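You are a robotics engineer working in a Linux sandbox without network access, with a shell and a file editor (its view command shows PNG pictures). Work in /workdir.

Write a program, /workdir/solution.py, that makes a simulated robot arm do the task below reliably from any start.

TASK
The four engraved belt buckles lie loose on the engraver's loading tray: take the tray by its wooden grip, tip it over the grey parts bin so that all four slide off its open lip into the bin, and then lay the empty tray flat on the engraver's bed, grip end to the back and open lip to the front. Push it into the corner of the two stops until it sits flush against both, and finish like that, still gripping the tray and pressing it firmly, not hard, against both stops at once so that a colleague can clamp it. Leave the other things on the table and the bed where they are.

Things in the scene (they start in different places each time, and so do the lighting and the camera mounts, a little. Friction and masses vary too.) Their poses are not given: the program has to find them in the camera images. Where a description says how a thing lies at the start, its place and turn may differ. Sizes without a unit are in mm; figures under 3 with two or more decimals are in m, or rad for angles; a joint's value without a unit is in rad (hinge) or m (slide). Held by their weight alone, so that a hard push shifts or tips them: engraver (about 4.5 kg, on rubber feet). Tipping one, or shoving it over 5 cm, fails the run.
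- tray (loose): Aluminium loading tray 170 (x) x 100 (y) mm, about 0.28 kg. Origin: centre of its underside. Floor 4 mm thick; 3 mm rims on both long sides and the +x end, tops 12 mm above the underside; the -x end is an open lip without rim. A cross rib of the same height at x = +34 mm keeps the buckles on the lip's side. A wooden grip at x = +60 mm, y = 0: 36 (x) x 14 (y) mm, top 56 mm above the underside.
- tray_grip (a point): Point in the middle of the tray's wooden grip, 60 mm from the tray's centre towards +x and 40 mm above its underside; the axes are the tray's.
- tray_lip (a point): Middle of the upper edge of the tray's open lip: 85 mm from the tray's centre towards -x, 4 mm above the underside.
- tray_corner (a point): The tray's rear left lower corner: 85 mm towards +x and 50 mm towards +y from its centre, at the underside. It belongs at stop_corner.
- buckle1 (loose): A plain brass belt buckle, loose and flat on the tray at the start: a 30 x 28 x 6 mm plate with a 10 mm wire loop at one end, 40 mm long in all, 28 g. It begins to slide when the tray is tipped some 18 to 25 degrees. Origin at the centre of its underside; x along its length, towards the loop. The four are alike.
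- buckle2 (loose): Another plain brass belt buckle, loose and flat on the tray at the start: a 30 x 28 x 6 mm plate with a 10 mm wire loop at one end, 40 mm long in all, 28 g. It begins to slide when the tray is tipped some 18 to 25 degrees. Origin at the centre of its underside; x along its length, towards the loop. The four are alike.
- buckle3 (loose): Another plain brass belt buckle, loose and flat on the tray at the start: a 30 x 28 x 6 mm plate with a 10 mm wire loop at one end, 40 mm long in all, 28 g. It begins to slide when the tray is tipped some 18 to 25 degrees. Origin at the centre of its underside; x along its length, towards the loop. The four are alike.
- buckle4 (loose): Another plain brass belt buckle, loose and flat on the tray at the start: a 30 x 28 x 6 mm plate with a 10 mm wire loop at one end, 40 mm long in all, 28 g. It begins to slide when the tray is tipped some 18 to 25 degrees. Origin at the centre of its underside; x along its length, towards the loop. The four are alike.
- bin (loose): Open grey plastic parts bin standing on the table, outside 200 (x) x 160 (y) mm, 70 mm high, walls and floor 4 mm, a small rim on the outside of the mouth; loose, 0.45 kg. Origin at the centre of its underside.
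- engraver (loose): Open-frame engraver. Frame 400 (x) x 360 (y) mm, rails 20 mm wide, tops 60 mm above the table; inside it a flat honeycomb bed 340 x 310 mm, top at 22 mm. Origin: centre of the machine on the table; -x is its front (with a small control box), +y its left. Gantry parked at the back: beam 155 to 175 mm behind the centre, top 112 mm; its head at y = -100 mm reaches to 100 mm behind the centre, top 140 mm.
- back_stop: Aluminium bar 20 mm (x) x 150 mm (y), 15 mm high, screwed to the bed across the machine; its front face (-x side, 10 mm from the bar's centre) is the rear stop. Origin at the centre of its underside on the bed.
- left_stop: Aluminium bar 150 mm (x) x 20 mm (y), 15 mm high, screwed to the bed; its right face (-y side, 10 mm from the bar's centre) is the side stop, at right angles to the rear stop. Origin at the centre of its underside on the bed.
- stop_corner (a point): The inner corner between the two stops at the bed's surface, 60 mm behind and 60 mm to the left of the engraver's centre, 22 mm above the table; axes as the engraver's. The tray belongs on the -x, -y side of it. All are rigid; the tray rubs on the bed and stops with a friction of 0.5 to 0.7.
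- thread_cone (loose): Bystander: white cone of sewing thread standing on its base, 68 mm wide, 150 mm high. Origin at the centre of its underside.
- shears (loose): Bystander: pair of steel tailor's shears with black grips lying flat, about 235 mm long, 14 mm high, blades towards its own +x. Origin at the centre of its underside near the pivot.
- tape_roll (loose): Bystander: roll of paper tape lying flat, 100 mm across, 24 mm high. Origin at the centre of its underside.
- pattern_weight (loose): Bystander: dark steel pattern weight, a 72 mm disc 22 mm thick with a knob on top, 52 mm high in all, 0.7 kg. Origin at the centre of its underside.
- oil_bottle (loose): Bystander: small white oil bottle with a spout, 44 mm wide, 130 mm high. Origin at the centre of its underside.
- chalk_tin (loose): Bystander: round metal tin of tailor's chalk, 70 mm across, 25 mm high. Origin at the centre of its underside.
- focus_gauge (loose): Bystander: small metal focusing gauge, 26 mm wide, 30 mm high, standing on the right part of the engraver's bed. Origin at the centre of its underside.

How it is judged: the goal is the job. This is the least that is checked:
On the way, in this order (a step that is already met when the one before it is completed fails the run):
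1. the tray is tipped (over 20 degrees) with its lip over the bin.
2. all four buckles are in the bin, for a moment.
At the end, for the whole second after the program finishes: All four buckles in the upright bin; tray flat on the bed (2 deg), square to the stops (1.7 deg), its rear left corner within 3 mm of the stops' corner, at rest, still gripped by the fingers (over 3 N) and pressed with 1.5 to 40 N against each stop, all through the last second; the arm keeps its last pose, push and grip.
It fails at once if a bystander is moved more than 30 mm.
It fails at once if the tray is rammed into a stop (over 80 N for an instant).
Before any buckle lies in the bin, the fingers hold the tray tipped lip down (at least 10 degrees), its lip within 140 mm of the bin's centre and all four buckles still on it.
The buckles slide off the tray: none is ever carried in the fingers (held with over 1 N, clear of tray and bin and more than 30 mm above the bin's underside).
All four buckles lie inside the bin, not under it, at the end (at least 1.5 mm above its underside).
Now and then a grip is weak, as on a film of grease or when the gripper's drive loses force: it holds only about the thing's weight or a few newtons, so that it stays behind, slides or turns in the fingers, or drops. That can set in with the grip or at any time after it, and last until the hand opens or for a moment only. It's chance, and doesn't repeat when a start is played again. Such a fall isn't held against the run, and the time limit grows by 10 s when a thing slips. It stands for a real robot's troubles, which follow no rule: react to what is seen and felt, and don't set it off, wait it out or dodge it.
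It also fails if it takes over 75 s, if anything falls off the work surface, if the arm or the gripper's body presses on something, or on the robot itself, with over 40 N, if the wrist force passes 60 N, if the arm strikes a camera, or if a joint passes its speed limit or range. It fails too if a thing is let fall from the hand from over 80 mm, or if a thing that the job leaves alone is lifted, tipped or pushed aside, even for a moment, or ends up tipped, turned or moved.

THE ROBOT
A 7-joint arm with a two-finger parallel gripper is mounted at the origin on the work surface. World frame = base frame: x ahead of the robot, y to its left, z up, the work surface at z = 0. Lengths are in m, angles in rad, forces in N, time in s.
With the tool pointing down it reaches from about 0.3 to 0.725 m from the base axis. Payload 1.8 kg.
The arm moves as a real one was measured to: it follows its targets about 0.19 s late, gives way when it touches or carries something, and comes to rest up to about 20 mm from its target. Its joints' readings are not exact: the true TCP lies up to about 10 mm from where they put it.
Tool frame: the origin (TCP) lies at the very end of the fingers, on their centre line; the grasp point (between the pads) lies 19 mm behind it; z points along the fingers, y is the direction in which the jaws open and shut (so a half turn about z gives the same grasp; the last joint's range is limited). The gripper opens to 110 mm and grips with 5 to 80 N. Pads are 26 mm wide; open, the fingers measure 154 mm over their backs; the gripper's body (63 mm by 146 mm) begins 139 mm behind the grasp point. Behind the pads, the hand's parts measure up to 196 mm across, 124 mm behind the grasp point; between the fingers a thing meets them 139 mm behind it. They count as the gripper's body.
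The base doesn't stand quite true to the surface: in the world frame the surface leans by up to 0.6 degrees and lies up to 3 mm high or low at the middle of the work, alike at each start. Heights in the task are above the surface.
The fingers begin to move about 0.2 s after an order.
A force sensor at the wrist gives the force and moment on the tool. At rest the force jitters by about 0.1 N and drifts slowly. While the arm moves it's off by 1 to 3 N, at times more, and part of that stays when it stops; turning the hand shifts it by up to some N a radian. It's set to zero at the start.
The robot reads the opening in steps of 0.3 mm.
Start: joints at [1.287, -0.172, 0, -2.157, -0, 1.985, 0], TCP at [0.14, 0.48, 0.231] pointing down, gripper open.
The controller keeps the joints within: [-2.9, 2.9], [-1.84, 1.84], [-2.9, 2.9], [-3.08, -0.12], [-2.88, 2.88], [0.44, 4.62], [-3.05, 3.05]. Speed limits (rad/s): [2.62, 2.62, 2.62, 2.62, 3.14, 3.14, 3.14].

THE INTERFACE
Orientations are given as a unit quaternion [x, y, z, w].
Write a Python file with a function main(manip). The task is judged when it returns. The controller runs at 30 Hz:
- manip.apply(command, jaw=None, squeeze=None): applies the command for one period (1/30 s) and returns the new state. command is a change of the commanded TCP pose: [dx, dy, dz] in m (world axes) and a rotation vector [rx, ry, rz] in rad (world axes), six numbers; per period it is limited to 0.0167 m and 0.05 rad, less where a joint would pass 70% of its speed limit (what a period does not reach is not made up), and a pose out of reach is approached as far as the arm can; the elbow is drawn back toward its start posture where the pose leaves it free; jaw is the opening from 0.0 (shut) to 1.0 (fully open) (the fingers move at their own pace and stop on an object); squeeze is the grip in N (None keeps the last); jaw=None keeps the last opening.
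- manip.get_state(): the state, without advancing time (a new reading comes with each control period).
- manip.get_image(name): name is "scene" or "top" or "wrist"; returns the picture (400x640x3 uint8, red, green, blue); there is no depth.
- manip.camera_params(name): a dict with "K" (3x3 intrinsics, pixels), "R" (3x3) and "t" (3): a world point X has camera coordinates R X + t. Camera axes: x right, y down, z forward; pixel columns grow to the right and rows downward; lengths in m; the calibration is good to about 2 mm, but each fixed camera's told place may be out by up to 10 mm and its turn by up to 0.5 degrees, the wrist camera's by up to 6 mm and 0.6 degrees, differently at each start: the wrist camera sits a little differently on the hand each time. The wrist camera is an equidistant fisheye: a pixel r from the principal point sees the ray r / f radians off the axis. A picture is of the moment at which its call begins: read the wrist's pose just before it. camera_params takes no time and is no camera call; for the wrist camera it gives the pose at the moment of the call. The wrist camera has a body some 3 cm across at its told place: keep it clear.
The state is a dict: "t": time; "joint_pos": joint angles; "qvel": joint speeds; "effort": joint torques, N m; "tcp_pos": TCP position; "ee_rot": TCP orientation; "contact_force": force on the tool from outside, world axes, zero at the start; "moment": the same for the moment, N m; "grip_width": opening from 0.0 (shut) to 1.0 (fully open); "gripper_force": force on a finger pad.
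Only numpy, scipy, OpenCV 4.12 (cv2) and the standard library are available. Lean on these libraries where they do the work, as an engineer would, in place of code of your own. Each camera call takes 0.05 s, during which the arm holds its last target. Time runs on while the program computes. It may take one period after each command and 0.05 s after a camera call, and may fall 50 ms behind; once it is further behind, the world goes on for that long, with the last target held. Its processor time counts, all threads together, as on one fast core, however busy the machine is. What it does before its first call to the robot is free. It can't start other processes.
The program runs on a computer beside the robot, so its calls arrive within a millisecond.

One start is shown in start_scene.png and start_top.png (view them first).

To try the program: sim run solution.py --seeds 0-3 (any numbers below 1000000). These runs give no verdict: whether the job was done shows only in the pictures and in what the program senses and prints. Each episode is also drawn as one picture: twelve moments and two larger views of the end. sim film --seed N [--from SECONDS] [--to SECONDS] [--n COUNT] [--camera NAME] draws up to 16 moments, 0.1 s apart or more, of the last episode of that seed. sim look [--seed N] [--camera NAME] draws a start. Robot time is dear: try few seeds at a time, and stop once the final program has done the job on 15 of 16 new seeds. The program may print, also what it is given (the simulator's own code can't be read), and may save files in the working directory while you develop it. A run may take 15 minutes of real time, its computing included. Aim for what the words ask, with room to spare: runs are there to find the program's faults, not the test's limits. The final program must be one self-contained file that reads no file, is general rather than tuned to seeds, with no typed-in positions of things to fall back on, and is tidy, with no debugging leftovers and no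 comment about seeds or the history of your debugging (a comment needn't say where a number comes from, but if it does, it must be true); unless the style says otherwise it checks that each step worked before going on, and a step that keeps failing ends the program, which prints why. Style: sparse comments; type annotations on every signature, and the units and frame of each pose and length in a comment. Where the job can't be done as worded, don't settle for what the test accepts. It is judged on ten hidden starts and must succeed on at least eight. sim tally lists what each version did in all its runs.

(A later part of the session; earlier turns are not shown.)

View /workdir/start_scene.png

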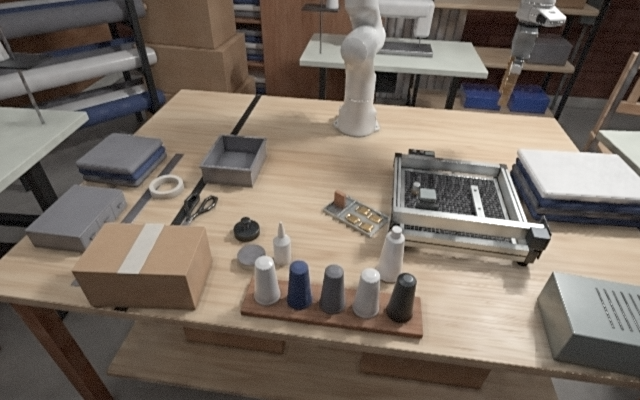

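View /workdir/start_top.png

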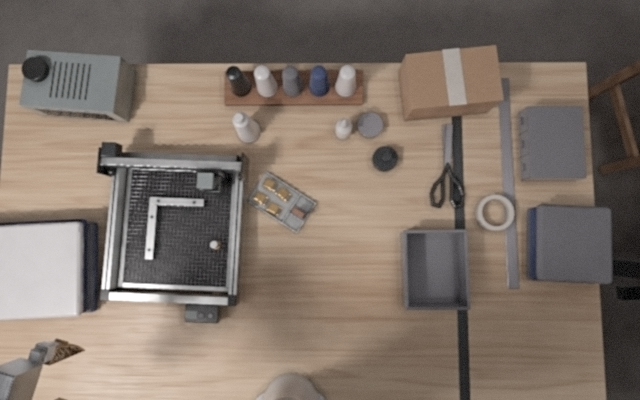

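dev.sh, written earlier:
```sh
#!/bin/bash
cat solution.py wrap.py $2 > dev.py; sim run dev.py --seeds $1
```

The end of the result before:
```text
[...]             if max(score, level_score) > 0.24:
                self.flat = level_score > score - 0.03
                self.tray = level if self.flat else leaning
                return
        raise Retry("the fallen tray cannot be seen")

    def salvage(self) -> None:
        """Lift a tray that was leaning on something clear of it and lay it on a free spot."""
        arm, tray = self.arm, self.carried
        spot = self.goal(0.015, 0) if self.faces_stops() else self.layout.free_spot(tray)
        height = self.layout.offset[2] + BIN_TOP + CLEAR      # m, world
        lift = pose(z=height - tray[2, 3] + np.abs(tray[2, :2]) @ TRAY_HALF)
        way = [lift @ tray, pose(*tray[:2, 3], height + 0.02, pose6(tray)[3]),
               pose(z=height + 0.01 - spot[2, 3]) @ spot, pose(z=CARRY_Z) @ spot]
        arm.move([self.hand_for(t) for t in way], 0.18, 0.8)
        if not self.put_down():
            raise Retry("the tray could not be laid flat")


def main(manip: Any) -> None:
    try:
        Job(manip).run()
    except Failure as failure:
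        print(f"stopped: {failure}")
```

```bash
cd /workdir && cat dev.sh wrap.py rel2.py; ls -t log | head -40; sim tally | tail -30
```

View /workdir/pics/film_44_28.png

```text
#!/bin/bash
cat src.py wrap.py $2 > dev.py; sim run dev.py --seeds $1

# ---- development wrapper
import pickle as _pk, time as _tm
np.set_printoptions(suppress=True,linewidth=200)
_main=main
_J={'T':[]};_r=Job.run
def _run(self): _J['j']=self;_r(self)
Job.run=_run
def _clear():
    P=box(np.linspace(-.085,.085,69),np.linspace(-.05,.05,21),(0,));rim=rail=(9,0);low=(9,0);gap=(9,0)
    T=_J['T']
    for k,(t,C,B,E,z) in enumerate(T):
        W=place(C,P);b=place(inv(B),W);e=place(inv(E),W)
        m=(abs(b[:,0])<.106)&(abs(b[:,1])<.086)&~((abs(b[:,0])<.093)&(abs(b[:,1])<.073))
        if m.any(): rim=min(rim,(b[m,2].min()-.07,t))
        m=(abs(e[:,0])<.203)&(abs(e[:,1])<.183)&~((abs(e[:,0])<.177)&(abs(e[:,1])<.157))
        if m.any(): rail=min(rail,(e[m,2].min()-.06,t))
        if k and np.linalg.norm(C[:2,3]-T[k-1][1][:2,3])>.0015 and not _J['j'].in_engraver(C):
            low=min(low,(W[:,2].min()-z,t))
            if W[:,2].max()-z<.045: p=pose6(C);gap=min(gap,(float(_J['j'].layout.clearance(p[0],p[1],p[3])),t))
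    print('clear rim,rail,table,side',[(round(float(a)*1e3),round(b,1)) for a,b in (rim,rail,low,gap)])
class _W:
    def __init__(s,m): s.m=m;s.L=[];s.I=[];s.jaw=None
    def get_state(s): return s.m.get_state()
    def camera_params(s,n): return s.m.camera_params(n)
    def get_image(s,n):
        st=s.m.get_state();p=s.m.camera_params(n);im=s.m.get_image(n);s.I.append((n,st,p,im));return im
    def apply(s,c,jaw=None,squeeze=None):
        if jaw is not None: s.jaw=jaw
        jaw,squeeze=_inject(s,s.m.get_state(),s.jaw,squeeze)
        st=s.m.apply(c,jaw,squeeze);s.L.append((st,np.array(c),jaw))
        j=_J.get('j')
        if j and j.arm.holding: _J['T'].append((st['t'],j.carried,j.layout.bin,j.layout.engraver,j.layout.offset[2]))
        return st
def _inject(s,st,jaw,sq): return jaw,sq
def _after(w): pass
def main(manip):
    w=_W(manip)
    try:
        _main(w);_after(w)
    finally:
        _clear();n='/workdir/log/r%d.pkl'%(int(_tm.time()*1000)%10**8);print(n)
        _pk.dump((w.L,w.I),open(n,'wb'))
def _main(manip):
    job=Job(manip);job.run();arm=job.arm;w=manip
    for i in range(20): st=w.apply(np.zeros(6))
    arm.state=st;print('final',arm.wrench.round(2),st['gripper_force'])
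    w.get_image('wrist')
    for i in range(4): w.get_image('scene')
    arm.held_width=None;arm.holding=False
    for f in [(3,3,5)]:
      for i in range(45):
        arm.tick(free=np.diag([1.,1,1,0,0,0]),push=np.r_[np.clip(.007*(arm.wrench[:3]-np.array(f)*(-1,-1,1)),-.035,.035)*DT,0,0,0])
    arm.rebase()
    for j in np.linspace(.011,.018,10): arm.tick(jaw=j)
    arm.wait(.4)
    for i in range(4): w.get_image('scene')
    w.get_image('wrist')
    w.I.append(('corner',job.layout.corner,job.layout.offset,None))
r25566453.pkl
r25564467.pkl
r25559405.pkl
r25557042.pkl
r25365113.pkl
r25219407.pkl
r25064773.pkl
r24777439.pkl
r24651965.pkl
r24505637.pkl
r24406961.pkl
r24157896.pkl
r24090840.pkl
r24004524.pkl
r23934848.pkl
r23817631.pkl
r23810272.pkl
r23804797.pkl
r23800158.pkl
r23660001.pkl
r23651306.pkl
r23647518.pkl
r23536989.pkl
r23358627.pkl
r23334193.pkl
r23332119.pkl
r23327284.pkl
r22973682.pkl
r22948554.pkl
r22947393.pkl
r22696238.pkl
probe.pkl
versions 1-8: 29 runs
version 9, dev_20.py: 1 runs, on seeds 20; peak wrist force 21 N, highest fall 26 mm, largest shift of a thing to be left alone 0 mm
version 10, dev_21.py: 1 runs, on seeds 21; peak wrist force 23 N, highest fall 32 mm, largest shift of a thing to be left alone 0 mm
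version 11, dev_22.py: 1 runs, on seeds 22; peak wrist force 20 N, highest fall 29 mm, largest shift of a thing to be left alone 0 mm
version 12, dev_23.py: 1 runs, on seeds 23; peak wrist force 5 N, highest fall 25 mm, largest shift of a thing to be left alone 0 mm
version 13, dev_24.py: 1 runs, on seeds 24; peak wrist force 20 N, highest fall 20 mm, largest shift of a thing to be left alone 0 mm
version 14, dev_25.py: 1 runs, on seeds 25; peak wrist force 22 N, highest fall 29 mm, largest shift of a thing to be left alone 0 mm
version 15, dev_26.py: 1 runs, on seeds 26; peak wrist force 21 N, highest fall 30 mm, largest shift of a thing to be left alone 0 mm
version 16, dev_27.py: 1 runs, on seeds 27; peak wrist force 22 N, highest fall 40 mm, largest shift of a thing to be left alone 0 mm
version 17, dev_28.py: 1 runs, on seeds 28; peak wrist force 17 N, highest fall 0 mm, largest shift of a thing to be left alone 0 mm
version 18, dev_29.py: 1 runs, on seeds 29; peak wrist force 20 N, highest fall 30 mm, largest shift of a thing to be left alone 6 mm
version 19, dev_30.py: 1 runs, on seeds 30; peak wrist force 21 N, highest fall 23 mm, largest shift of a thing to be left alone 0 mm
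version 20, dev.py: 4 runs, on seeds 2,4,9,28; peak wrist force 22 N, highest fall 26 mm, largest shift of a thing to be left alone 0 mm
The program as it stands hasn't run.
```

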